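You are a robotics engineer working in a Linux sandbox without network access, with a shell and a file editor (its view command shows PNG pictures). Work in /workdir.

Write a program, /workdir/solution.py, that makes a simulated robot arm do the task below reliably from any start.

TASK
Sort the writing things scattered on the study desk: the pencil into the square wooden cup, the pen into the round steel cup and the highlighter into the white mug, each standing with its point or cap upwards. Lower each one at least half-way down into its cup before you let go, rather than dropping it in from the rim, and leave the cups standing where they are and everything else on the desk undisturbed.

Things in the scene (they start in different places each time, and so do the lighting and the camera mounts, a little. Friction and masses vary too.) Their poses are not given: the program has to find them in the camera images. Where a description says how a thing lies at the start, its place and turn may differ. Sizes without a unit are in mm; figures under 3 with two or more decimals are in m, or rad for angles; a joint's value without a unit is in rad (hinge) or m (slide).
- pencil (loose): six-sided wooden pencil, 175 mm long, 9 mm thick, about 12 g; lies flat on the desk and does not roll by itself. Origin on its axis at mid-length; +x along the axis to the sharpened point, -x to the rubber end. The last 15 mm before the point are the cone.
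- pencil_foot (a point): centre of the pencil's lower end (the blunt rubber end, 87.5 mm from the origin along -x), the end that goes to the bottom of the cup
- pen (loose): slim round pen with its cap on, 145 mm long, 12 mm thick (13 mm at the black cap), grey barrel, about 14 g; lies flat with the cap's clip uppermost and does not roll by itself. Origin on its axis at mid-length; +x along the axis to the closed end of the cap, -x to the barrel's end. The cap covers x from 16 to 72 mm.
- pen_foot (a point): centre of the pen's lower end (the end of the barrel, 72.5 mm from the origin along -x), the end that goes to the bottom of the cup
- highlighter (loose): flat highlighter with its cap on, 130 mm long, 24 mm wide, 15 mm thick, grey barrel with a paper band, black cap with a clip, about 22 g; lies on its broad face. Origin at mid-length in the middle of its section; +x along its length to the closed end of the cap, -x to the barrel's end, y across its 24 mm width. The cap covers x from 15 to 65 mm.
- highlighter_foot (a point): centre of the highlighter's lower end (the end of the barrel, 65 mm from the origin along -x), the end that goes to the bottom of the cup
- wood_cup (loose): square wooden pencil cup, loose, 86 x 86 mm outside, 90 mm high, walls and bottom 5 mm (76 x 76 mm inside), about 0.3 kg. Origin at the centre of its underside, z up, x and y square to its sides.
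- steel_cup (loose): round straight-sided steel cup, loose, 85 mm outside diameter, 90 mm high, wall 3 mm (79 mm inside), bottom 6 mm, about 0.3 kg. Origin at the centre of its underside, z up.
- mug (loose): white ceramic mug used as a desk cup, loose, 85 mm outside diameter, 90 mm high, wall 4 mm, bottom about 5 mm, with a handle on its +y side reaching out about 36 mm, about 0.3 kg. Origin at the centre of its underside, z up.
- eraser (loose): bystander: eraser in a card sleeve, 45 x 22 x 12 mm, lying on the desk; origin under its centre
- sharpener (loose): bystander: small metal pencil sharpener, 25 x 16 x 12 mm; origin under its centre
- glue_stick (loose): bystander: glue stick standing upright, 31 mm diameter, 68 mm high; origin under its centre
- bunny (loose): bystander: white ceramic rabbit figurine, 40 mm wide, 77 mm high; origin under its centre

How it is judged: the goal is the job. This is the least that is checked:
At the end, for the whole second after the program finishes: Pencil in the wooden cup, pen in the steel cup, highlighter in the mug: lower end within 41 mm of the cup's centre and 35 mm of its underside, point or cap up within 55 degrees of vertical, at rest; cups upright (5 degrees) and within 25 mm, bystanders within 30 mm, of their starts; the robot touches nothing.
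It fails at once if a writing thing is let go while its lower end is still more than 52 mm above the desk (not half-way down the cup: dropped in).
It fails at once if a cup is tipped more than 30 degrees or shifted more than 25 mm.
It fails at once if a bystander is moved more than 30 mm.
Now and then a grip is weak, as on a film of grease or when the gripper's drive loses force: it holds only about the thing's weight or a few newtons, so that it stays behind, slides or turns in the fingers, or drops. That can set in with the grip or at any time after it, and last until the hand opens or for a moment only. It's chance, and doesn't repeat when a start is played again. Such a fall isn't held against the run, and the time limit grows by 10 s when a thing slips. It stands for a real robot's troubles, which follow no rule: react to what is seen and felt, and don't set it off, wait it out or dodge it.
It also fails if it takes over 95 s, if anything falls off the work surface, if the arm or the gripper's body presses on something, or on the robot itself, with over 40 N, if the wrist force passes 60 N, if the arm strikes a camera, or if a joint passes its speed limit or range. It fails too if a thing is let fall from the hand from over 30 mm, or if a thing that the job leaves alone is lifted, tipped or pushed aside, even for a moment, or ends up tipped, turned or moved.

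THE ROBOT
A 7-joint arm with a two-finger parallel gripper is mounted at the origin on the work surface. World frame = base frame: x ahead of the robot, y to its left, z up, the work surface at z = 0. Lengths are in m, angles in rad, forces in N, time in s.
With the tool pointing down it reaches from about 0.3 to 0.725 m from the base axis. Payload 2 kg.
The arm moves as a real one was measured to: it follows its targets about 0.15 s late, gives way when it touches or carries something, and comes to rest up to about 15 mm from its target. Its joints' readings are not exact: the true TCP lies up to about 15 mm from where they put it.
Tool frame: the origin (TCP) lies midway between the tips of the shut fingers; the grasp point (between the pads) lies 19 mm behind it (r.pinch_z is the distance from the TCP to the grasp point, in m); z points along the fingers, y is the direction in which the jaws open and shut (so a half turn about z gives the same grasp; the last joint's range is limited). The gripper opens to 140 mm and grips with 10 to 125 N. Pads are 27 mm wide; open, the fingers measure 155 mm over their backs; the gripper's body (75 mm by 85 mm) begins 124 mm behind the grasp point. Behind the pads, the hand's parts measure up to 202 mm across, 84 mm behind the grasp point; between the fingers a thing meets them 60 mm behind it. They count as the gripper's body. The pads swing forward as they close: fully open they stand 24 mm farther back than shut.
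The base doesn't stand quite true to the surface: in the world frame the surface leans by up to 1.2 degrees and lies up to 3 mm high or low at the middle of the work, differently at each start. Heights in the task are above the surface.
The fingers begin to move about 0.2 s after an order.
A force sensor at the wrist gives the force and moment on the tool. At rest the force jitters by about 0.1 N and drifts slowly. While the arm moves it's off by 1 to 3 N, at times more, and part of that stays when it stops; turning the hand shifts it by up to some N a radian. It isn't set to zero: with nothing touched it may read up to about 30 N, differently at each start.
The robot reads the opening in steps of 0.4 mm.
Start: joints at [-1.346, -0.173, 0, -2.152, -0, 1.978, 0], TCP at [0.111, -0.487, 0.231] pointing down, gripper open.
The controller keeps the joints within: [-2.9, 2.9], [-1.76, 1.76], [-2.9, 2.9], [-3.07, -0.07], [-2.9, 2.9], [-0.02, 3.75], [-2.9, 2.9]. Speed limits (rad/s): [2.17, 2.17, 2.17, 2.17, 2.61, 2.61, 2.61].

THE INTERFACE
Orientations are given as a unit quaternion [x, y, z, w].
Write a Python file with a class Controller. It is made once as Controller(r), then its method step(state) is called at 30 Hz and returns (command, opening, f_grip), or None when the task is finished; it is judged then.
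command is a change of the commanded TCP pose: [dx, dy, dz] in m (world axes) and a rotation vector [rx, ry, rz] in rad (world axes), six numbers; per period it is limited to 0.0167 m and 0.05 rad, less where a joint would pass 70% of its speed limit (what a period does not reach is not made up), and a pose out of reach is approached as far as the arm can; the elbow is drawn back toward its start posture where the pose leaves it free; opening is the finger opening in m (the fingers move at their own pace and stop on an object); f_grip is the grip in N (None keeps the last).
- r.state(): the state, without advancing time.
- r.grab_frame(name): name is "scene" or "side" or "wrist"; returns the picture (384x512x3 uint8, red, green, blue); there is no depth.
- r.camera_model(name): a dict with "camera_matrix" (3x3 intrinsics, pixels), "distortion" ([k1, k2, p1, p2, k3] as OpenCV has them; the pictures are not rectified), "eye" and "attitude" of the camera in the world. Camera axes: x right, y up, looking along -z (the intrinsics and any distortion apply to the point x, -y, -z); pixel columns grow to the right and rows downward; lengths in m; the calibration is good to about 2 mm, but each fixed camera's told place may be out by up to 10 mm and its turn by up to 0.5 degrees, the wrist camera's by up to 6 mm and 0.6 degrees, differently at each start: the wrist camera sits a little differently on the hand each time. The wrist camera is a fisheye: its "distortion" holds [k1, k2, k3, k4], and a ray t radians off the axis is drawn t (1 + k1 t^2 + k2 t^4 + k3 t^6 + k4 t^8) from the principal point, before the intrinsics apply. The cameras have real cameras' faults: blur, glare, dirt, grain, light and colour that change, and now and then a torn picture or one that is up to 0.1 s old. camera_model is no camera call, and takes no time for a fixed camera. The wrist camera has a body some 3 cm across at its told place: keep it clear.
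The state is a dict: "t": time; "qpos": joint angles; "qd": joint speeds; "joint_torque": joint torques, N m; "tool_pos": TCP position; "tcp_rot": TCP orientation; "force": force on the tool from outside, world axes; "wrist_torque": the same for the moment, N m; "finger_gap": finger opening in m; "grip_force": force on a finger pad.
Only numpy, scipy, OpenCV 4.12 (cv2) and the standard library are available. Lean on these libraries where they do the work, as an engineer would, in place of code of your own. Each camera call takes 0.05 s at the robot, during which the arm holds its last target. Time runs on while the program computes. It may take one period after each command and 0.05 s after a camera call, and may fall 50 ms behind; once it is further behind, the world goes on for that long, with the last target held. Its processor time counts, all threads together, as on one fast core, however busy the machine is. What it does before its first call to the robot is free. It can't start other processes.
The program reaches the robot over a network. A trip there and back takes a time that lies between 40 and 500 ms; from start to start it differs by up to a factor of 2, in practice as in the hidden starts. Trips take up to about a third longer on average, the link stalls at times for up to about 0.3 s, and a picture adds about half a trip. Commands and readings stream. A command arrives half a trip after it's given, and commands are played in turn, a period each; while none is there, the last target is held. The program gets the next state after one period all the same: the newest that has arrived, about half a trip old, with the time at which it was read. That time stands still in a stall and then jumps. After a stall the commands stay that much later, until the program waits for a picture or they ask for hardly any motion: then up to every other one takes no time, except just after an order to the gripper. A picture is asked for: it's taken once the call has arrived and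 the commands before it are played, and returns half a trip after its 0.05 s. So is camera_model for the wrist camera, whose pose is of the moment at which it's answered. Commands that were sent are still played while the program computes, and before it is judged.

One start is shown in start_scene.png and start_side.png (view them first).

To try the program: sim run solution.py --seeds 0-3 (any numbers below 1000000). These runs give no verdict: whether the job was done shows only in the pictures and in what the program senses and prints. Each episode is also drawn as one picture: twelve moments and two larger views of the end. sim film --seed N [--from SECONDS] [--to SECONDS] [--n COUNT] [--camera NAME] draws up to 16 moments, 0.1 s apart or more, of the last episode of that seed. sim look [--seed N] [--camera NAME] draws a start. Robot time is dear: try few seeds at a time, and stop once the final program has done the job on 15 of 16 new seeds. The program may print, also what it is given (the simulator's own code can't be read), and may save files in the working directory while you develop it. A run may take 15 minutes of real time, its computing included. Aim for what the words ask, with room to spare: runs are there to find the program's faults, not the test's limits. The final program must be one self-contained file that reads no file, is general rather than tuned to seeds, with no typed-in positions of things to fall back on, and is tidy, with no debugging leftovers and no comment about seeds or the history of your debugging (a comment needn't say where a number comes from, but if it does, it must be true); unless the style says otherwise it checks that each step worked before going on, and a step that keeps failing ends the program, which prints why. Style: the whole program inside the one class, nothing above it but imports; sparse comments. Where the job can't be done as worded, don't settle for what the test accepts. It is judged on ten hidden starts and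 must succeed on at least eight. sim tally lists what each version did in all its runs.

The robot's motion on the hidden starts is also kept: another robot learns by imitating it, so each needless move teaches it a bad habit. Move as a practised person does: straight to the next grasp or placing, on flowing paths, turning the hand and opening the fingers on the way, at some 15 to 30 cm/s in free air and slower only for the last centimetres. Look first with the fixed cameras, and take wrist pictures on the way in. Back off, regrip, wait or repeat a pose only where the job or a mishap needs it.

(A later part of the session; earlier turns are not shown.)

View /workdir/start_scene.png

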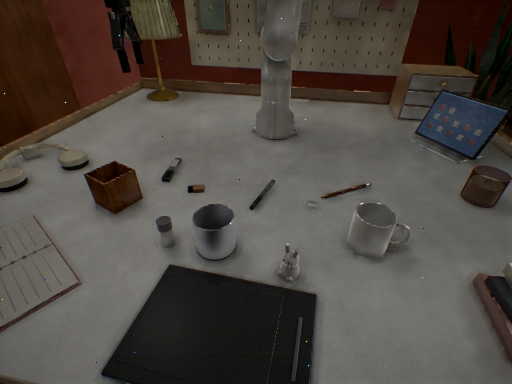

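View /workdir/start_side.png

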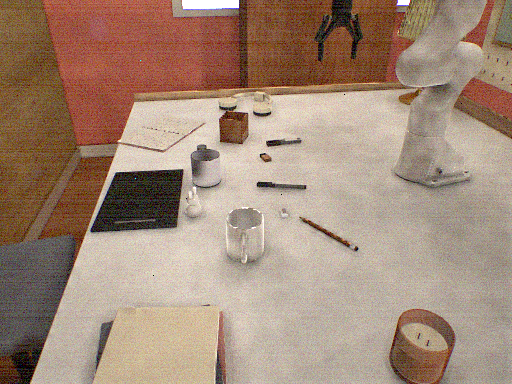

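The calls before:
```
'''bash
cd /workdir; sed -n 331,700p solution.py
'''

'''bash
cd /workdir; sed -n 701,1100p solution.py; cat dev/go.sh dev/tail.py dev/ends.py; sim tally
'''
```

```text
        thing = self.THINGS[name]
        blots = cv2.GaussianBlur(self.from_above(view, view.tint[..., 0] * view.valid, thing.thick / 2), (0, 0), 6)
        for cell in self.peaks((blots - 0.15) * self.map_ring(near - 0.04, far + 0.04), count, 25):
            cap = np.append(self.MAP_ORIGIN + self.CELL * cell, thing.thick / 2)
            yaws, backs = np.arange(32) * np.pi / 16, np.array([0.028, 0.04, 0.052])[:, None]
            scores = np.array([self.thing_score(view, name, cap - backs * axis, np.tile(axis, (3, 1)), np.cross(self.UP, axis))
                               for axis in self.heading(yaws)])
            i, j = np.unravel_index(scores.argmax(), scores.shape)
            yield (cap - backs[j] * self.heading(yaws[i]))[:2], yaws[i]

    def candidates(self, views, broad, near, far):
        """Distinct (centre, yaw, view) guesses for thin things, or for the broad thing named."""
        found = []
        for view in views:
            for xy, yaw in self.cap_candidates(view, broad, 4, near, far) if broad else self.line_candidates(view, 4, near, far):
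                if broad or all(np.linalg.norm(xy - p) > 0.04 or abs(np.sin(yaw - a)) > 0.3 for p, a, _ in found):
                    found.append((xy, yaw, view))
        return found

    def find_things(self, views, names, near=0.3, far=0.62):
        """Give each name the streak on the desk that all views together match best."""
        thin, options = self.candidates(views, None, near, far), {name: [] for name in names}
        guesses = [(name, *guess) for name in names
                   for guess in (self.candidates(views, name, near, far) if self.THINGS[name].label else thin)]
        for name, xy, yaw, source in guesses:
            centre = np.append(xy, self.THINGS[name].thick / 2)
            spans = (0.02, 0.008, 0.14) if self.THINGS[name].label else (0.04, 0.004, 0.07)
            own = [self.fit_thing(source, name, centre, yaw + flip, spans, (0.01, 0.004, 0.07)) for flip in (0, np.pi)]
            if max(f.score for f in own) < 0.5:
                continue
            for way in own:
                fits = [way if v is source else self.fit_thing(
                    v, name, way.centre, way.yaw, (0.024, 0.024, 0), (0.008, 0.006, 0.03)) for v in views]
                weights = [self.evidence(f.score) for f in fits]
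                sure = np.array(weights) ** 3
                centre, turn = (np.average([getattr(f, key) for f in fits], 0, sure) for key in ("centre", "yaw"))
                options[name].append(SimpleNamespace(
                    centre=centre, yaw=turn, evidence=sum(weights), score=max(f.score for f in fits),
                    spine=centre + np.outer(np.linspace(-0.055, 0.055, 9), self.heading(turn))))
            one, other = options[name][-2:]
            one.margin, other.margin = one.evidence - other.evidence, other.evidence - one.evidence
        absent = SimpleNamespace(evidence=0.55 * len(views), spine=np.empty((0, 3)))
        picks = [p for p in itertools.product(*(found + [absent] for found in options.values()))
                 if all(cdist(a.spine, b.spine).min(initial=1.0) > 0.015 for a, b in itertools.combinations(p, 2))]
        best = max(picks, key=lambda p: sum(t.evidence for t in p))
        return {name: place for name, place in zip(names, best) if place is not absent}

    # ---- the arm; a pose is x, y, z, yaw, pitch, roll, with no pitch or roll when the tool points down ----

    @staticmethod
    def attitude(poses):
        angles = np.reshape(poses, (-1, 6))[:, 3:] * [1, -1, 1] + [0, 0, np.pi]
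        return Rotation.from_euler("ZYX", angles).as_matrix().reshape(np.shape(poses)[:-1] + (3, 3))

    @staticmethod
    def wrap(angle):
        return (angle + np.pi) % (2 * np.pi) - np.pi

    def sense(self, state):
        """Keep a state, with the hand's true pose and speed and how far the readings are off there."""
        self.state = state
        (read, true), (_, jac), _ = self.kinematics(state["qpos"] + np.outer([0, 1], self.JOINT_OFFSET))
        self.at, self.rot, self.velocity = true[:3, 3], true[:3, :3], jac @ state["qd"]
        self.misplaced, self.misturned = read[:3, 3] - self.at, self.rot.T @ read[:3, :3]

    def measured_pose(self):
        angles = Rotation.from_matrix(self.rot).as_euler("ZYX") * [1, -1, 1] - [0, 0, np.pi]
        return np.append(self.at, self.pose[3:] + self.wrap(angles - self.pose[3:]))

    def kinematics(self, q):
        """The TCP's frame, the Jacobian and the wrist's centre for each row of joint angles."""
        frame, frames = np.eye(4), []
        for (a, d, alpha), c, s in zip(self.LINKS, np.cos(q.T), np.sin(q.T)):
            ca, sa, one = np.cos(alpha), np.sin(alpha), np.ones(len(q))
            link = [[c, -s, 0 * one, a * one], [s * ca, c * ca, -sa * one, -sa * d * one],
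                    [s * sa, c * sa, ca * one, ca * d * one], [0 * one, 0 * one, 0 * one, one]]
            frame = frame @ np.transpose(link, (2, 0, 1))
            frames.append(frame)
        axes, origins = (np.stack([f[:, :3, k] for f in frames], 1) for k in (2, 3))
        jac = np.concatenate([np.cross(axes, origins[:, -1:] - origins), axes], 2).transpose(0, 2, 1)
        return frame, jac, origins[:, 5]

    def predict_joints(self, paths):
        """The joint angles with which the robot's own controller would follow each path."""
        q, trace = np.tile(self.state["qpos"] + self.JOINT_OFFSET, (len(paths), 1)), []
        rots, times = self.attitude(paths), np.pad(1.3 * self.step_times(paths, self.SPEED), ((0, 0), (1, 0)))
        for k in range(paths.shape[1]):
            for seconds in (times[:, k, None], 0.0):
                frame, jac, _ = self.kinematics(q)
                turn = Rotation.from_matrix(rots[:, k] @ frame[:, :3, :3].transpose(0, 2, 1)).as_rotvec()
                drift = (seconds * self.ELBOW_PULL * -q)[..., None]
                error = np.hstack([paths[:, k, :3] - frame[:, :3, 3], turn])[..., None] - jac @ drift
                back = jac.transpose(0, 2, 1)
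                q = q + (drift + back @ np.linalg.solve(jac @ back + 1e-4 * np.eye(6), error))[..., 0]
            trace.append(q)
        return np.stack(trace, 1)

    def hand_spheres(self, opening):
        """Centres in the tool frame and radii of spheres that cover the hand, its camera and the wrist."""
        g = opening / 2
        finger = [(x, g + 0.004, z, 0.006) for x in (-0.009, 0.009) for z in (-0.006, -0.03, -0.054)]
        finger += [(0, g + 0.006, -0.08, 0.019), (0, g + 0.015, -0.102, 0.019), (0, g / 2 + 0.033, -0.134, 0.022),
                   (0, 0.05, -0.166, 0.025)]
        body = [(0, 0, -0.18, 0.046), (0, 0, -0.225, 0.048), (0, 0, -0.28, 0.06), (0, 0, -0.35, 0.07)]
        return np.vstack([finger, np.multiply(finger, [1, -1, 1, 1]), body, np.append(self.mount_eye, 0.03)])

    def obstacles(self, leave_out=None):
        """The robot's base, the cups and what stands in them, as upright cylinders (x, y, radius, top)."""
        found = [(0, 0, 0.12, 0.45)]
        for cup in self.cups.values():
            if cup is leave_out:
                continue
            x, y, z = cup.base
            found.append((x, y, 0.044, z + self.RIM))
            found += [(x + dx, y + dy, radius, z + top) for dx, dy, radius, top in cup.extras]
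        return np.array(found)

    @staticmethod
    def sphere_gap(centres, radii, obstacles):
        x, y, z = np.moveaxis(centres.astype(np.float32), -1, 0)[..., None]
        cx, cy, radius, top = obstacles.T.astype(np.float32)
        out, above = np.sqrt((x - cx) ** 2 + (y - cy) ** 2) - radius, z - top
        gap = np.sqrt(np.maximum(out, 0) ** 2 + np.maximum(above, 0) ** 2) + np.minimum(np.maximum(out, above), 0)
        return gap.min(-1) - radii

    def clearance(self, paths, spheres, obstacles):
        centres = paths[..., None, :3] + spheres[:, :3] @ np.swapaxes(self.attitude(paths), -1, -2)
        return self.sphere_gap(centres, spheres[:, 3], obstacles).min((-1, -2))

    def path_cost(self, paths, spheres, obstacles, room):
        """Travel time plus penalties for nearness to joint limits, to a straight wrist and to obstacles."""
        coarse = paths[:, ::4]
        joints = self.predict_joints(coarse)
        frames, _, wrists = self.kinematics(joints.reshape(-1, 7))
        missed = np.linalg.norm(frames[:, :3, 3].reshape(len(paths), -1, 3) - coarse[..., :3], axis=2).max(1)
        beyond = np.maximum(self.JOINT_LOW - joints, joints - self.JOINT_HIGH)[:, 1:].max(1)
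        gap = np.minimum(self.clearance(paths[:, ::2], spheres, obstacles),
                         self.sphere_gap(wrists, 0.08, obstacles).reshape(len(paths), -1).min(1))
        return (self.step_times(coarse, self.SPEED, joints).sum(1) + 200 * np.maximum(missed - 0.003, 0)
                + (2 * np.maximum(beyond + 0.12, 0) + 100 * np.maximum(beyond, 0)).sum(1)
                + 2 * np.maximum(joints[:, -1, 5] - 2.65, 0) + 3 * np.maximum(joints[..., 5].max(1) - 2.9, 0)
                + 4 * np.maximum(np.abs(np.diff(joints, axis=1)).max((1, 2)) - 0.55, 0)
                + 80 * np.maximum(room - gap, 0) + 600 * np.maximum(0.008 - gap, 0))

    def step_times(self, path, speed, joints=None):
        move = np.diff(path, axis=-2)
        times = np.maximum(np.linalg.norm(move[..., :3], axis=-1) / speed,
                           np.linalg.norm(move[..., 3:], axis=-1) / self.TURN_SPEED)
        if joints is None:
            return times
        return np.maximum(times, (np.abs(np.diff(joints, axis=-2)) / self.JOINT_SPEED).max(-1))

    @staticmethod
    def curve(start, end, leave, arrive, turning=(0.0, 1.0), count=49, via=None):
        """A Bezier path that sets out along leave, comes in from arrive and turns within a span of the way.

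        With via, the hand holds that pitch for the middle of the turn.
        """
        u = np.linspace(0, 1, count)[:, None]
        controls = np.array([start[:3], start[:3] + leave, end[:3] + arrive, end[:3]])
        places = np.hstack([(1 - u) ** 3, 3 * u * (1 - u) ** 2, 3 * u * u * (1 - u), u ** 3]) @ controls
        share = np.clip((u - turning[0]) / (turning[1] - turning[0]), 0, 1)
        angles = start[3:] + share * (end[3:] - start[3:])
        if via is not None:
            angles[:, 1] = np.interp(share[:, 0], (0, 0.35, 0.7, 1), (start[4], via, via, end[4]))
        angles = ndimage.gaussian_filter1d(angles, count / 25, axis=0, mode="nearest")
        angles += (1 - u) * (start[3:] - angles[0]) + u * (end[3:] - angles[-1])
        return np.hstack([places, angles])

    def target(self):
        return self.pose[:3] + self.trim + self.misplaced, self.attitude(self.pose) @ self.misturned

    def command(self, pose, trim):
        """The change of target that puts the true hand at pose, shifted by trim."""
        self.pose, self.trim = pose, trim
        (at, rot), self.sent = self.sent, self.target()
        return np.append(self.sent[0] - at, Rotation.from_matrix(self.sent[1] @ rot.T).as_rotvec())

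    def restart_from_here(self):
        self.pose, self.trim = self.measured_pose(), np.zeros(3)
        self.sent = self.target()

    def glide(self, path, speed, end_rate=0.0):
        """Poses along a path, one per period, gathering and shedding speed evenly."""
        joints = self.predict_joints(path[None, ::4])[0]
        joints = interp1d(np.arange(0, len(path), 4), joints, axis=0)(np.arange(len(path)))
        steps = self.step_times(path, speed, joints)
        clock = np.append(0, np.cumsum(np.maximum(steps, ndimage.gaussian_filter1d(steps, 2)) + 1e-6))
        at, now, rate = interp1d(clock, path, axis=0), 0.0, 0.0
        while now < clock[-1]:
            rate = min(1.0, rate + self.DT / self.RAMP, np.sqrt(end_rate ** 2 + 2 * (clock[-1] - now) / self.RAMP))
            now = min(clock[-1], now + max(rate, 0.05) * self.DT)
            yield at(now)

    def travel(self, path, going=lambda: True):
        """Follow a path through free air; returns False, having slowed to a stop, once going() fails."""
        previous = self.pose
        for pose in self.glide(path, self.SPEED):
            if not going():
                pace = self.pose - previous
                for share in np.linspace(0.85, 0.1, 6):
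                    yield self.command(self.pose + share * pace, self.trim)
                return False
            previous = self.pose
            yield self.command(pose, 0.95 * self.trim)
        return True

    def lower(self, path, point, slow_from, gate, felt):
        """Go down a path, steering a point of the tool onto its line, and creep below slow_from until felt(push).

        Around the height gate[0] the descent waits for the sideways error to be under gate[1].
        """
        line = interp1d(np.linspace(0, 1, len(path)), path[:, :3] + self.attitude(path) @ point, axis=0)
        line = line(np.linspace(0, 1, 300))
        speed = np.clip(self.CREEP + 5 * (path[1:, 2] - slow_from), self.CREEP, 0.2)
        poses, forces, stamp = self.glide(path, speed, 1.0), [], None
        drift, trim, aiming, overrun, blocked = self.trim, self.trim, 25, 8, 45
        while overrun and blocked:
            fresh, stamp = self.state["t"] != stamp, self.state["t"]
            here = self.at + self.rot @ point
            error = np.clip(here - line[np.linalg.norm(line - here, axis=1).argmin()], -0.012, 0.012) * [1, 1, 0]
            if fresh:
                forces.append(self.state["force"][2])
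                drift = drift - 2.4 * self.DT * error
                trim = trim + 0.3 * (drift - 0.35 * error - trim)
            if felt(min(forces[-2:]) - np.median(forces[-40:])):
                return True
            pose = self.pose
            if pose[2] < slow_from and self.at[2] - pose[2] > 0.018:
                blocked -= 1
            elif aiming and abs(pose[2] - gate[0]) < 0.004 and np.linalg.norm(error) > gate[1]:
                aiming -= 1
            else:
                pose = next(poses, pose)
                overrun -= pose is self.pose
            yield self.command(pose, trim)
        return False

    def ease_off(self, lift):
        """Take back what was commanded beyond a contact."""
        pose = self.pose.copy()
        pose[2] = self.at[2] + lift
        yield self.command(pose, self.trim * [1, 1, 0])

    def wait(self, done, seconds):
        for _ in range(round(seconds / self.DT)):
            if done():
                return True
            yield np.zeros(6)
        return done()

    def settle(self):
        """Let the arm catch up with its target, so that a picture and its pose agree."""
        def near():
            error = np.abs(self.measured_pose() - self.pose)
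            return error[:3].max() < 0.025 and error[3:].max() < 0.1

        def calm():
            return np.linalg.norm(self.velocity[:3]) < 0.06 and np.linalg.norm(self.velocity[3:]) < 0.25

        yield from self.wait(lambda: near() and calm(), 1.2)
        if not near():
            self.restart_from_here()

    # ---- looking ----

    def hand_parts(self):
        """Corners of convex pieces that cover the fingers and the gripper's body."""
        g = self.state["finger_gap"] / 2
        pad = list(itertools.product((-0.015, 0.015), (g - 0.001, g + 0.009), (0.0, -0.07)))
        links = [(x, y, z) for x in (-0.02, 0.02) for y, z in ((g, -0.062), (g + 0.03, -0.062), (0, -0.15), (0.075, -0.15))]
        body = list(itertools.product((-0.04, 0.04), (0, 0.045), (-0.14, -0.26)))
        return [self.at + np.multiply(part, [1, side, 1]) @ self.rot.T for part in (pad, links, body) for side in (1, -1)]

    def fixed_views(self):
        shots = [(self.r.grab_frame(name), self.r.camera_model(name)) for name in ("scene", "side")]
        self.sense(self.r.state())
        self.note("fixed", shots)
        return [self.make_view(picture, model, np.array(model["eye"]), Rotation.from_quat(model["attitude"]).as_matrix(),
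                               False, self.hand_parts()) for picture, model in shots]

    def wrist_view(self, mask=True):
        picture = self.r.grab_frame("wrist")
        self.sense(self.r.state())
        self.note("wrist", picture)
        return self.make_view(picture, self.wrist_model, self.at + self.rot @ self.mount_eye,
                              self.rot @ self.mount_rot, True, self.hand_parts()[:4] if mask else ())

    def calibrate_wrist(self):
        """Read the wrist camera's mount, and correct it by where the open fingertips show."""
        self.wrist_model = self.r.camera_model("wrist")
        told = Rotation.from_quat(self.state["tcp_rot"]).inv()
        self.mount_eye = told.apply(self.wrist_model["eye"] - self.state["tool_pos"])
        self.mount_rot = (told * Rotation.from_quat(self.wrist_model["attitude"])).as_matrix()
        self.note("model", self.wrist_model)
        view = self.wrist_view(mask=False)
        corners = np.array([(-self.PAD, 0.0775, -0.056), (-self.PAD, 0.0775, -0.024), (-self.PAD, 0.07, -0.024),
                            (self.PAD, 0.07, -0.024), (self.PAD, 0.07, -0.056)])
        edges = [np.linspace(a, b, n + 2)[1:-1] for a, b, n in zip(corners, corners[1:], (8, 4, 10, 8))]
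        outline = np.array([np.vstack(edges), np.vstack([np.gradient(e, axis=0) * 300 for e in edges])])
        points, tangents = np.hstack([outline, outline * [1, -1, 1]]) @ self.rot.T
        shift, score = self.climb(lambda g: self.edge_score(view, points + self.at, tangents, g @ self.rot.T),
                                  np.zeros(3), (0.009, 0.009, 0), (0.001, 0.001, 1), 1)
        self.note("mount", shift * 1000, score)
        if score > 0.6:
            self.mount_eye -= shift

    def desk_height(self, place):
        """The desk's height at a place, from the places touched so far and how little the desk may lean."""
        rows = np.vstack([np.diag([1 / 0.003, 1 / 0.012, 1 / 0.012])] + [[1, x - 0.5, y] for x, y, _ in self.touches])
        rows[3:] /= 0.002
        plane = np.linalg.lstsq(rows, [0, 0, 0] + [z / 0.002 for _, _, z in self.touches], rcond=None)[0]
        return plane @ [1, place[0] - 0.5, place[1]]

    def update_cups(self, view):
        """Refine the place of each cup that the wrist camera shows well."""
        for label, cup in self.cups.items():
            cup.base[2] = self.desk_height(cup.base)
            rim = self.cup_ring(cup.square, cup.yaw)[0] + cup.base + self.RIM * self.UP
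            distance = np.linalg.norm(cup.base - view.eye)
            if cup.filled or distance > 0.5 or self.sample(view.valid, self.project(view, rim[None])).mean() < 0.7:
                continue
            seen = self.fit_cup(view, cup.square, cup.base, cup.yaw, 0.021)
            seen = self.fit_cup(view, cup.square, seen.base, cup.yaw, 0.003, 0.06)
            self.note("cup", label, (seen.base - cup.base) * 1000, seen.score, seen.yaw - cup.yaw)
            if seen.score > 0.45:
                share = 0.5 if cup.seen_near else 0.8
                cup.base += share * (seen.base - cup.base)
                cup.yaw += share * (seen.yaw - cup.yaw)
                cup.seen_near = True

    # ---- picking ----

    def grasp_pose(self, name, place, hold, tilt, yaw, aside=0.0):
        """The pose at which the tilted pads' lower corners rest on the desk, hold from the foot."""
        thing = self.THINGS[name]
        point = place.centre + (hold - thing.length / 2) * self.heading(place.yaw) + aside * self.heading(place.yaw + np.pi / 2)
        point[2] += self.PAD * np.sin(tilt) - thing.thick / 2 - 0.002
        return np.append(point, [yaw, -tilt, 0.0])

    def grasp_options(self, place):
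        """Tilts and yaws to grasp with, the camera on the foot's side, and how much each is disliked."""
        bearing = np.arctan2(place.centre[1], place.centre[0])
        turn = self.wrap(place.yaw - bearing)
        turns = [(turn, 0.0)]
        if abs(turn) > 2.6:
            turns += [(t - np.sign(t) * skew, skew) for t in (turn, turn - np.sign(turn) * 2 * np.pi)
                      for skew in (0.07, 0.14, 0.21, 0.3)]
        return [(tilt, bearing + t, 4 * (0.42 - tilt) + 14 * skew)
                for tilt in (0.42, 0.3, 0.17, 0.04) for t, skew in turns if abs(t) < np.pi]

    def descent(self, start, grasp, count=49, beyond=0.0):
        end = grasp - beyond * np.eye(6)[2]
        return self.curve(start, end, (grasp - start)[:3] * [0.7, 0.7, 0.25], 0.65 * (start - end)[2] * self.UP,
                          (0.0, 0.5), count)

    def departure(self):
        """The way to set out: back from a thing just stood up, or up from the desk."""
        if self.just_filled:
            return -0.13 * self.attitude(self.pose)[:, 2]
        return max(0.0, 0.16 - self.pose[2]) * self.UP

    def plan_approach(self, name, place, opening):
        """A path to where the wrist camera sees the whole thing and the grasp lies straight ahead."""
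        thing, paths, dislike = self.THINGS[name], [], []
        ways = ((0.0, None), (0.08, None), (0.0, 0.0), (0.1, -0.05))
        for (tilt, yaw, cost), back, (rise, via) in itertools.product(self.grasp_options(place), (0.05, 0.0), ways):
            grasp = self.grasp_pose(name, place, thing.holds[0], tilt, yaw)
            hover = grasp + np.append(back * self.heading(yaw) + 0.11 * self.UP, np.zeros(3))
            way = self.curve(self.pose, hover, self.departure() + rise * self.UP,
```

```text
                             (0.04 + rise) * self.UP + 0.3 * back * self.heading(yaw), (0.12, 0.9), via=via)
            paths.append(np.vstack([way, self.descent(hover, grasp, 17)[1:]]))
            dislike.append(cost + 0.5 * (back == 0))
        paths, spheres = np.array(paths), self.hand_spheres(opening)
        costs = self.path_cost(paths, spheres, self.obstacles(self.just_filled), 0.025) + dislike
        if self.just_filled:
            costs += 150 * np.maximum(0.018 - self.clearance(paths[:, 14::2], spheres, self.obstacles()), 0)
        self.note("approach", name, paths[np.argmin(costs), 48], costs.min())
        return paths[np.argmin(costs), :49]

    def go_empty(self, path, opening):
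        def open_when_clear():
            if np.linalg.norm(self.at - path[0, :3]) > 0.06:
                self.opening = opening
            return True

        yield from self.travel(path, open_when_clear)
        self.opening, self.just_filled = opening, None
        yield from self.settle()

    @staticmethod
    def evidence(score):
        return -np.log(1 - max(score, 0.3) ** 2)

    def align_with_label(self, view, name, centre, yaw):
        """Refine a flat thing's turn and sideways place by the long edges of its top face and its label."""
        thing = self.THINGS[name]
        sides = [(x, k * thing.width / 2) for x in np.linspace(-0.055, 0.055, 16) for k in (1, -1)]
        sides += [(x, k * 0.38 * thing.width) for x in np.linspace(*thing.label, 10) for k in (1, -1)]

        def score(aside, turn):
            frame = self.heading(yaw + turn + np.array([0, np.pi / 2]))
            points = centre + thing.thick / 2 * self.UP + np.add(sides, (0, aside)) @ frame
            return self.edge_score(view, points, frame[0], np.zeros((1, 3)))[0] - 10 * abs(aside)

        (aside, turn), _ = self.climb(lambda g: np.array([score(*row) for row in g]), (0, 0), (0.0045, 0.12), (0.0015, 0.03), 1)
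        return centre + aside * self.heading(yaw + np.pi / 2), yaw + turn

    def step_match(self, view, name, centre, yaw):
        """Correlation of the steps in colour along a thing's middle, and the centre at which it peaks.

        Smooth glare and shade do not disturb it.
        """
        thing = self.THINGS[name]
        along = np.arange(-thing.length / 2 - 0.026, thing.length / 2 + 0.026, 0.001)
        across = np.linspace(-0.25, 0.25, 3)[:, None, None] * thing.width * self.heading(yaw + np.pi / 2)
        pixels = self.project(view, centre + along[:, None] * self.heading(yaw) + across)
        seen = ndimage.gaussian_filter1d(self.sample(view.tint, pixels).mean(0), 2.5, axis=0, order=1)
        seen *= ndimage.minimum_filter1d(self.sample(view.valid, pixels).min(0), 11)[:, None]
        matches = []
        for scale in (0.97, 1.0, 1.03):
            model = self.band_colours(thing, along[16:-16] * scale)
            if thing.label:
                model[np.searchsorted(thing.label, along[16:-16] * scale) == 1] *= 0.1
            model = ndimage.gaussian_filter1d(model, 2.5, axis=0, order=1).astype(np.float32)
            matches.append(cv2.matchTemplate(seen, model, cv2.TM_CCORR_NORMED)[:, 0])
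        matches = np.max(matches, 0)
        return matches.max(), centre + 0.001 * (matches.argmax() - 16) * self.heading(yaw)

    def sight_thing(self, view, name, place):
        """Measure a lying thing in a wrist picture, starting from where it is thought to be."""
        thing = self.THINGS[name]
        centre = np.append(place.centre[:2], self.desk_height(place.centre) + thing.thick / 2)
        fits = [self.fit_thing(view, name, centre, place.yaw + flip, (0.032, 0.03, 0.14), (0.008, 0.003, 0.07), True)
                for flip in (0, np.pi)]
        best = max(fits, key=lambda f: f.score)
        yaws = place.yaw + self.wrap(2 * (best.yaw - place.yaw)) / 2 + np.array([0, np.pi])
        steps, centres = zip(*(self.step_match(view, name, best.centre, yaw) for yaw in yaws))
        self.note("q", name, best.score, max(steps))
        if best.score < 0.62 or max(steps) < 0.4:
            return None
        margin = place.margin + 2 * (self.evidence(fits[0].score) - self.evidence(fits[1].score)) + 4 * (steps[0] - steps[1])
        way = int(margin < 0)
        best.centre, best.yaw, best.margin = centres[way], yaws[way], abs(margin)
        if thing.label:
            best.centre, best.yaw = self.align_with_label(view, name, best.centre, best.yaw)
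        self.note("sight", name, (best.centre - centre) * 1000, best.yaw - place.yaw, fits[0].score, fits[1].score, steps, place.margin)
        return best

    def look_from_hover(self, name):
        """Take a wrist picture and refine all that it shows; the thing named is forgotten if it is not there."""
        view = self.wrist_view()
        self.update_cups(view)
        self.hide_cups(view)
        for other, place in list(self.places.items()):
            if place is None:
                continue
            spine = place.centre + np.outer(np.linspace(-0.1, 0.1, 9), self.heading(place.yaw))
            if other == name:
                self.places[name] = self.sight_thing(view, name, place)
            elif np.linalg.norm(place.centre - view.eye) < 0.5 and self.sample(view.valid, self.project(view, spine[None])).min() > 0:
                seen = self.sight_thing(view, other, place)
                if seen and seen.score > 0.75:
                    place.yaw, place.margin = seen.yaw, seen.margin
        return view

    def finger_room(self, view, name, place, hold):
        """How far each finger may open beside a grasp without coming down on a neighbour."""
        thing = self.THINGS[name]
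        along = hold - thing.length / 2 + np.arange(-0.018, 0.026, 0.001)
        out = thing.width / 2 + np.arange(0.012, 0.034, 0.001)
        room = []
        for side in (1, -1):
            points = (place.centre + along[:, None] * self.heading(place.yaw)
                      + side * out[:, None, None] * self.heading(place.yaw + np.pi / 2))
            strength = np.linalg.norm(self.sample(view.edges, self.project(view, points)), axis=2)
            taken = out[(strength > 0.7).sum(1) > 3]
            to_cup = self.sphere_gap(points[0, len(along) // 2], 0.0, self.obstacles())
            room.append(np.clip(min(taken.min(initial=1.0) - 0.012, out[0] + to_cup - 0.036), thing.width / 2 + 0.007, thing.width / 2 + 0.017))
        return room

    def plan_grasp(self, name, place, rooms):
        thing = self.THINGS[name]
        options = [(hold, tilt, yaw, cost + 0.3 * (hold != thing.holds[0]) + 3 * abs(tilt + self.pose[4]) - 80 * sum(rooms[hold]))
                   for tilt, yaw, cost in self.grasp_options(place) if abs(yaw - self.pose[3]) < 1 for hold in thing.holds]
        if not options:
            return None, None
        grasps = np.array([self.grasp_pose(name, place, hold, tilt, yaw, -np.diff(rooms[hold])[0] / 2)
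                           for hold, tilt, yaw, _ in options])
        paths = np.array([self.descent(self.pose, grasp, 17) for grasp in grasps])
        costs = self.path_cost(paths, self.hand_spheres(self.opening), self.obstacles(), 0.015) + [o[3] for o in options]
        best = np.argmin(costs)
        self.note("grasp", options[best][:3], rooms[options[best][0]], costs.min() + 80 * sum(rooms[options[best][0]]))
        return grasps[best], rooms[options[best][0]]

    def grasp(self, name, place, view):
        """Lower the fingertips to the desk on both sides of the thing and close them; returns the hold or None."""
        thing = self.THINGS[name]
        grasp, room = self.plan_grasp(name, place, {hold: self.finger_room(view, name, place, hold) for hold in thing.holds})
        if grasp is None:
            return None
        self.opening = sum(room)
        gate = (grasp[2] + thing.thick + 0.002, max(0.003, min(room) - thing.width / 2 - 0.008))
        touched = yield from self.lower(self.descent(self.pose, grasp, beyond=0.024), np.zeros(3), grasp[2] + 0.004, gate,
                                        lambda push: push > 5 or self.state["grip_force"] > 0.5)
        self.note("touch", touched, (self.measured_pose() - grasp) * 1000)
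        too_high = self.at[2] > grasp[2] + 0.015
        yield from self.ease_off(0.001)
        if too_high:
            return None
        yield from self.wait(lambda: False, 2 * self.DT)  # the pads swing forward as they close: unload them first
        self.opening = 0.0
        yield from self.wait(lambda: self.state["finger_gap"] < thing.width + 0.003, 1.5)
        yield from self.wait(lambda: self.state["grip_force"] > 0.6 * self.GRIP, 0.3)
        closed = self.measured_pose()
        self.note("closed", self.state["finger_gap"] * 1000, self.state["grip_force"], (closed - grasp) * 1000)
        if not self.holding(name) or self.state["finger_gap"] > thing.width + 0.003:
            self.opening = sum(room)
            yield from self.wait(lambda: self.state["finger_gap"] > self.opening - 0.005, 1.0)
            return None
        tilt = -closed[4]
        desk = closed[2] - self.PAD * abs(np.sin(tilt))
        self.touches.append((*closed[:2], desk))
        rise = thing.thick / 2 + desk - closed[2]
        hold = SimpleNamespace(pivot=np.array([0.004, 0.0, -rise / np.cos(tilt) - 0.004 * np.tan(tilt)]),
                               angle=np.pi / 2 - tilt, aside=0.0, slipped=False)
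        hold.reach = (self.at + self.rot @ hold.pivot - place.centre) @ self.heading(place.yaw) + thing.length / 2
        return hold

    def holding(self, name):
        return self.state["finger_gap"] > self.THINGS[name].thick - 0.0065

    # ---- the thing in the hand: its foot lies reach from the pivot between the pads, at angle to the fingers ----

    @staticmethod
    def held_line(pivot, angle, reach, aside):
        """The foot and the direction from it to the top, in the tool frame."""
        axis = np.stack(np.broadcast_arrays(np.sin(angle), -aside / reach, -np.cos(angle)), -1)
        return pivot - np.asarray(reach)[..., None] * axis, axis

    def held_outline_score(self, view, name, feet, axes, reach):
        """How much of a held thing's sides and cross marks the wrist picture shows, for each pose."""
        thing = self.THINGS[name]
        upright = cv2.dilate(-view.edges[..., 0], np.ones((1, 4)))
        level = cv2.GaussianBlur(view.edges[..., 0], (0, 0), 1.5)

        def pixels(along, across):
            points = feet[:, None] + along[..., None] * axes[:, None] + [0, across, 0]
            return self.project(view, self.at + points @ self.rot.T)

        left, right = (pixels(np.outer(reach - 0.015, np.linspace(0.02, 1, 30)), side * thing.width / 2) for side in (1, -1))
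        sides = np.minimum(self.sample(upright, left), self.sample(upright, right))
        shown = np.minimum(self.sample(view.valid, left), self.sample(view.valid, right))
        length = np.maximum(left[:, -1, 1] - left[:, 0, 1], 0)
        marks = np.mean([self.sample(level, pixels(np.array([thing.marks]), side * thing.width / 5)) for side in (1, -1)], 0)
        return ((sides - 0.3) * shown).mean(1) * length / 25 + 0.6 * np.maximum(marks, 0).sum(1) * np.minimum(length / 50, 1)

    def measure_hold(self, view, name, hold):
        """See how the thing now sits in the fingers, calling on the fixed cameras if it seems to have slipped."""
        thing = self.THINGS[name]
        grid = np.array(list(itertools.product(
            hold.angle + np.arange(-42, 42) * 0.05, hold.reach + np.arange(-4, 14) * 0.0025, np.arange(-3, 4) * 0.003)))
        grid = grid[(grid[:, 0] > -0.6) & (grid[:, 0] < max(hold.angle + 0.2, self.pose[4] + 0.2)) & (grid[:, 1] < thing.length + 0.008)]
        feet, axes = self.held_line(hold.pivot, *grid.T)
        turned, slid = np.abs(grid[:, 0] - hold.angle), np.abs(grid[:, 1] - hold.reach)
        score = self.held_outline_score(view, name, feet, axes, grid[:, 1])
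        score -= np.minimum(3 * turned, 0.6) + 25 * slid
        best = np.argmax(score)
        self.note("held", name, grid[best] - [hold.angle, hold.reach, 0], score[best])
        slipped = turned[best] > 0.11 or slid[best] > 0.011 or score[best] < 2.2
        if slipped or self.DEV:
            score = score.reshape(-1, 7)
            line = np.arange(len(score)) * 7 + score.argmax(1)
            total = score.max(1)
            centres, along = self.at + (feet + thing.length / 2 * axes)[line] @ self.rot.T, axes[line] @ self.rot.T
            cup = self.cups[thing.cup]
            for fixed, fit in zip(self.fixed_views(), cup.fits):
                right = np.cross(self.at - fixed.eye, self.UP)
                shifts = fit.base - cup.base + np.outer(np.arange(-3, 4) * 0.003, right / np.linalg.norm(right))
                match = np.max([self.thing_score(fixed, name, centres + s, along, self.rot[:, 1]) for s in shifts], 0)
                total = total + 4 * np.maximum(match, 0) ** 2
                self.note("held2", grid[line[match.argmax()]] - [hold.angle, hold.reach, 0], match.max())
            best = line[np.argmax(total)]
            self.note("held3", grid[best] - [hold.angle, hold.reach, 0], total.max())
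        hold.angle, hold.reach, hold.aside = grid[best]
        hold.slipped |= turned[best] > 0.11 or slid[best] > 0.011

    # ---- placing ----

    def placing_options(self, cup):
        """Yaws to lean a thing towards, how far, and where its foot goes."""
        bearing = np.arctan2(cup.base[1], cup.base[0])
        if not cup.square:
            return [(yaw, lean, -0.014 * self.heading(yaw))
                    for yaw in bearing + np.arange(-5, 6) * 0.26 for lean in (0.27, 0.36)]
        # a pencil rolls along a flat rim and its foot skids: it stays put with its top in a corner, its foot at a wall
        return [(wall + 0.35 * side, 0.42, -0.022 * self.heading(wall) + 0.011 * side * self.heading(wall + np.pi / 2))
                for wall in cup.yaw + np.arange(-3, 3) * np.pi / 2 for side in (1, -1)
                if abs(wall + 0.35 * side - bearing) < 1.5]

    def foot(self, hold):
        return self.held_line(hold.pivot, hold.angle, hold.reach, hold.aside)[0]

    def standing_poses(self, hold, feet, yaw, lean):
        """Poses that put the held thing's foot at given points, its top leaning away from the hand."""
        angles = np.stack(np.broadcast_arrays(yaw, hold.angle - lean, 0.0), -1)
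        poses = np.concatenate(np.broadcast_arrays(feet, angles), -1)
        poses[..., :3] -= self.attitude(poses) @ self.foot(hold)
        return poses

    def insertion(self, start, hold, cup, placing, count=49):
        """A path that takes the foot over the rim and down past the bottom; inside, a firmly held thing leans further."""
        yaw, lean, spot = placing
        begin = np.append(start[:3] + self.attitude(start) @ self.foot(hold), start[3:])
        over = cup.base + 0.125 * self.UP - 0.01 * self.heading(yaw)
        end = np.append(cup.base + spot - 0.006 * self.UP, [yaw, 0, 0])
        path = self.curve(begin, end, (over - begin[:3]) * [1.15, 1.15, 0.3], 0.9 * (over - end[:3]), (0.0, 0.4), count)
        leans = (hold.angle - start[4], 0, 0, 0) if hold.slipped else (hold.angle - start[4], self.ENTRY_LEAN, self.ENTRY_LEAN, lean)
        return self.standing_poses(hold, path[:, :3], path[:, 3], np.interp(np.linspace(0, 1, count), (0, 0.4, 0.6, 0.93), leans))

    def plan_carry(self, name, hold, next_yaw):
        """A path that lifts the thing and stands it up just short of its cup, and the placing it leads to."""
        thing = self.THINGS[name]
        cup, paths, dislike = self.cups[thing.cup], [], []
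        options = list(itertools.product(self.placing_options(cup), ((0.18, None), (0.26, None), (0.34, None), (0.22, 0.1))))
        for placing, (rise, via) in options:
            yaw, lean, _ = placing
            short = self.standing_poses(hold, cup.base - 0.05 * self.heading(yaw) + 0.135 * self.UP, yaw,
                                        0.0 if hold.slipped else self.ENTRY_LEAN)
            arrive = (rise - 0.18) / 2 * self.UP - 0.03 * self.heading(yaw) * (not hold.slipped)
            way = self.curve(self.pose, short, max(0.0, rise - self.pose[2]) * self.UP, arrive, (0.14, 0.92), via=via)
            paths.append(np.vstack([way, self.insertion(short, hold, cup, placing, 13)[1:]]))
            dislike.append(4 * lean + 0.3 * abs(yaw - next_yaw))
        paths = np.array(paths)
        foot, axis = self.held_line(hold.pivot, hold.angle, hold.reach, hold.aside)
        load = np.column_stack([foot + np.outer(np.linspace(0, thing.length, 6), axis), np.full(6, thing.width / 2)])
        hanging = self.sphere_gap(paths[:, 8:49, :3] - hold.reach * self.UP, 0.01, self.obstacles()).min(1)
        costs = self.path_cost(paths, self.hand_spheres(thing.width), self.obstacles(cup), 0.03) + dislike
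        costs += 150 * np.maximum(0.02 - self.clearance(paths[:, 6:49:2], load, self.obstacles()), 0)
        costs += 40 * np.maximum(0.015 - hanging, 0)
        self.note("carry", paths[np.argmin(costs), 48], options[np.argmin(costs)][1], costs.min())
        return paths[np.argmin(costs), :49], options[np.argmin(costs)][0]

    def lower_into_cup(self, name, hold, placing):
        """Lower the foot to the cup's bottom; returns False, back where it began, if it meets something on the way."""
        cup, start = self.cups[self.THINGS[name].cup], self.pose
        path = self.insertion(start, hold, cup, placing)
        low = path[-1, 2] + 0.012
        touched = yield from self.lower(
            path, self.foot(hold), low + 0.004, (low + 0.1, 0.011),
            lambda push: push > (2.2 if self.at[2] < low + 0.016 else 5) or not self.holding(name))
        self.note("bottom", touched, (self.at + self.rot @ self.foot(hold) - cup.base - placing[2]) * 1000,
                  (self.measured_pose() - path[-1])[3:] * 57, self.state["finger_gap"])
        depth = low + 0.084 - self.at[2]
        yield from self.ease_off(0.0)
        if depth > (0.056 if self.holding(name) else 0.02):
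            return True
        yield from self.travel(self.curve(self.pose, start, (start[2] - self.pose[2]) * self.UP, np.zeros(3)))
        return False

    def put_in_cup(self, name, hold):
        """Carry the held thing to its cup and stand it in; returns False if it falls on the way."""
        thing = self.THINGS[name]
        cup = self.cups[thing.cup]
        for attempt in range(self.TRIES):
            path, placing = self.plan_carry(name, hold, self.pose[3] if attempt else self.yaw_after(name))
            if not (yield from self.travel(path, lambda: self.holding(name))):
                return False
            yield from self.settle()
            view = self.wrist_view()
            if not self.holding(name):
                return False
            self.update_cups(view)
            self.note("hold", name, SimpleNamespace(**vars(hold)))
            self.measure_hold(view, name, hold)
            # a thing that has slipped goes in upright, so that it does not matter if it still hangs loose
            high_enough = (self.at + self.rot @ self.foot(hold) - cup.base)[2] > self.RIM + 0.018
            if hold.slipped and (abs(hold.angle - self.pose[4]) > 0.16 or not high_enough):
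                continue
            if (yield from self.lower_into_cup(name, hold, placing)):
                break
            hold.slipped = True
        else:
            raise RuntimeError(f"the {name} would not go into the {thing.cup}")
        yaw, lean, _ = placing
        if hold.slipped and self.holding(name):
            stand = self.pose[:3] + self.attitude(self.pose) @ self.foot(hold)
            yield from self.travel(self.standing_poses(hold, stand, yaw, np.linspace(hold.angle - self.pose[4], 0.85 * lean, 49)))
            yield from self.settle()
        self.opening = thing.width + 0.022
        if not (yield from self.wait(lambda: self.state["finger_gap"] > thing.width + 0.008, 2.0)):
            raise RuntimeError("the fingers do not open")
        cup.extras.append((*(0.04 * self.heading(yaw)[:2]), 0.04, 0.9 * thing.length))
        cup.filled, self.just_filled = True, cup
        return True

    # ---- the job ----

    def search_fixed(self, views, names, near=0.3, far=0.62):
        for k, view in enumerate(views):
            self.hide_cups(view, k)
        return self.find_things(views, names, near, far)

    def search(self, name, around, use_fixed):
        """Find a thing that is not where it should be: with the fixed cameras, then from above."""
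        names = list(self.places)
        found = self.search_fixed(self.fixed_views(), names, 0.25, 0.72) if use_fixed else {}
        self.note("search", {n: (p.centre, p.yaw, p.evidence) for n, p in found.items()})
        for aside in (0.0, -0.5, 0.5):
            if name in found:
                break
            yaw = np.clip(np.arctan2(around[1], around[0]) + aside, -0.8, 0.8)
            look = np.array([*(0.57 * self.heading(yaw)[:2]), 0.3, yaw, 0.05, 0.0])
            way = self.curve(self.pose, look, self.departure() + 0.06 * self.UP, np.zeros(3), (0.15, 0.9), via=0.0)
            yield from self.go_empty(way, self.THINGS[name].width + 0.034)
            view = self.wrist_view()
            self.hide_cups(view)
            found = {n: p for n, p in self.find_things([view], names, 0.25, 0.72).items() if p.score > 0.7}
            self.note("search2", {n: (p.centre, p.yaw, p.evidence) for n, p in found.items()})
        return found.get(name)

    def sort_thing(self, name):
        """Put one thing into its cup; returns False if it is nowhere to be seen."""
        opening, around, misled = self.THINGS[name].width + 0.034, self.pose[:3], False
        for _ in range(self.TRIES + 1):
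            self.places[name] = place = self.places[name] or (yield from self.search(name, around, not misled))
            if place is None:
                return False
            yield from self.go_empty(self.plan_approach(name, place, opening), opening)
            view, around = self.look_from_hover(name), place.centre
            if self.places[name] is None:  # the picture may have been torn
                self.places[name] = place
                view = self.look_from_hover(name)
            place = self.places[name]
            misled = place is None
            hold = place and (yield from self.grasp(name, place, view))
            if not hold:
                continue
            if (yield from self.put_in_cup(name, hold)):
                return True
            print(f"the {name} slipped from the fingers")
            if np.linalg.norm((self.at - place.centre) * [1.5, 1.5, 1]) > 0.17:
                around, self.places[name] = self.at, None
                yield from self.settle()
        raise RuntimeError(f"could not pick up the {name} and keep hold of it")

    def nearest_thing(self, point, names):
        return min(names, key=lambda n: np.linalg.norm(self.places[n].centre - point) if self.places[n] else np.inf)

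    def yaw_after(self, name):
        """The yaw that the hand will need next, once this thing stands in its cup."""
        base = self.cups[self.THINGS[name].cup].base
        others = [n for n, place in self.places.items() if place and n != name]
        return self.grasp_options(self.places[self.nearest_thing(base, others)])[0][1] if others else np.arctan2(base[1], base[0])

    def survey(self):
        """Find the cups and the writing things with the fixed cameras."""
        for _ in range(self.TRIES):
            views = self.fixed_views()
            self.cups = self.find_cups(views)
            if self.cups:
                break
        else:
            raise RuntimeError("the three cups cannot be made out")
        for cup in self.cups.values():
            corners = self.heading(cup.yaw + np.pi / 4 + np.arange(4) * np.pi / 2) * 0.04
            cup.extras = [(x, y, 0.021, self.RIM) for x, y, _ in corners] if cup.square else []
            cup.filled = cup.seen_near = False
        self.cups["mug"].extras.append((0, 0, 0.07, 0.07))  # its handle, whichever way it points
        found = self.search_fixed(views, list(self.THINGS))
cd /workdir; cat solution.py dev/tail.py > dev/try.py; sim run dev/try.py --seeds $1


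import pickle, traceback
Base=Controller
class Controller(Base):
    def __init__(s,r):
        s.notes=[]; s.log=[]; np.set_printoptions(precision=3,suppress=True,linewidth=220); super().__init__(r)
    DEV=False
    def run(s):
        yield from super().run()
        print('done at %.1f'%s.state['t'])
        if s.TOP:
            c=s.cups['wooden cup']; b=np.arctan2(c.base[1],c.base[0]); p=np.array([*(c.base+.085*s.heading(b))[:2],.24,b,-.05,0])
            yield from s.travel(s.curve(s.pose,p,.15*s.UP,.05*s.UP)); yield from s.settle(); s.wrist_view(); s.notes[-1]=('top',)+s.notes[-1][1:]+(c.base,)
    TOP=True
    def note(s,k,*a):
        s.notes.append((k,a,dict(s.state),s.pose.copy()))
        if k not in('fixed','wrist','model','layout','hold','mount','q'):
            f=lambda x: round(float(x),3) if isinstance(x,(float,np.floating)) else ([f(y) for y in x] if isinstance(x,(list,tuple)) else ([f(v) for v in vars(x).values()] if isinstance(x,SimpleNamespace) else x))
            print('%.1f'%s.state['t'],k,str(f(a)).replace('array','').replace('  ',' '))
    def step(s,st):
        try: out=super().step(st)
        except Exception: print(traceback.format_exc()); out=None
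        s.log.append((dict(st),s.pose.copy(),s.trim.copy(),s.opening))
        if out is None:
            key=int(abs(s.notes[0][1][0][0][1]['eye'][1])*1e7); print('key',key)
            pickle.dump((s.log,s.notes),open('/workdir/dev/data/r_%d.pkl'%key,'wb'))
        return out
import cv2,sys,glob,os,numpy as np
a=[]
for s in sys.argv[1:]:
    f=max(glob.glob(f'/workdir/pics/film_*_{s}.png'),key=os.path.getmtime); im=cv2.imread(f)
    side=im[675+40:675+340,600+120:600+480]; sc=cv2.resize(im[450+50:675-35,900+30:1200-30],(514,300),interpolation=cv2.INTER_CUBIC)
    x=np.hstack([side,sc]); cv2.putText(x,s,(5,20),0,.7,(0,255,255),2); a.append(x)
while len(a)%2: a.append(a[0]*0)
cv2.imwrite('/workdir/m.png',np.vstack([np.hstack(a[i:i+2]) for i in range(0,len(a),2)]))
version 1, dev/probe.py: 1 runs, on seeds 0; peak wrist force 10 N, highest fall 0 mm, largest shift of a thing to be left alone 0 mm
version 2, dev/ikprobe.py: 1 runs, on seeds 1; peak wrist force 2 N, highest fall 0 mm, largest shift of a thing to be left alone 0 mm
version 3, dev/collect.py: 14 runs, on seeds 2-15; peak wrist force 6 N, highest fall 0 mm, largest shift of a thing to be left alone 0 mm
version 4, dev/try.py: 1 runs, on seeds 0; peak wrist force 12 N, highest fall 0 mm, largest shift of a thing to be left alone 0 mm
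version 5, dev/try.py: 2 runs, on seeds 0-1; peak wrist force 21 N, highest fall 1 mm, largest shift of a thing to be left alone 6 mm
version 6, dev/cal.py: 2 runs, on seeds 3-4; peak wrist force 4 N, highest fall 0 mm, largest shift of a thing to be left alone 0 mm
version 7, dev/try.py: 4 runs, on seeds 0-3; peak wrist force 38 N, highest fall 1 mm, largest shift of a thing to be left alone 0 mm
version 8, dev/try.py: 4 runs, on seeds 3-6; peak wrist force 25 N, highest fall 1 mm, largest shift of a thing to be left alone 0 mm
version 9, dev/slip.py: 2 runs, on seeds 10-11; peak wrist force 8 N, highest fall 3 mm, largest shift of a thing to be left alone 0 mm
version 10, dev/try.py: 6 runs, on seeds 20-25; peak wrist force 20 N, highest fall 7 mm, largest shift of a thing to be left alone 0 mm
The program as it stands hasn't run.
```

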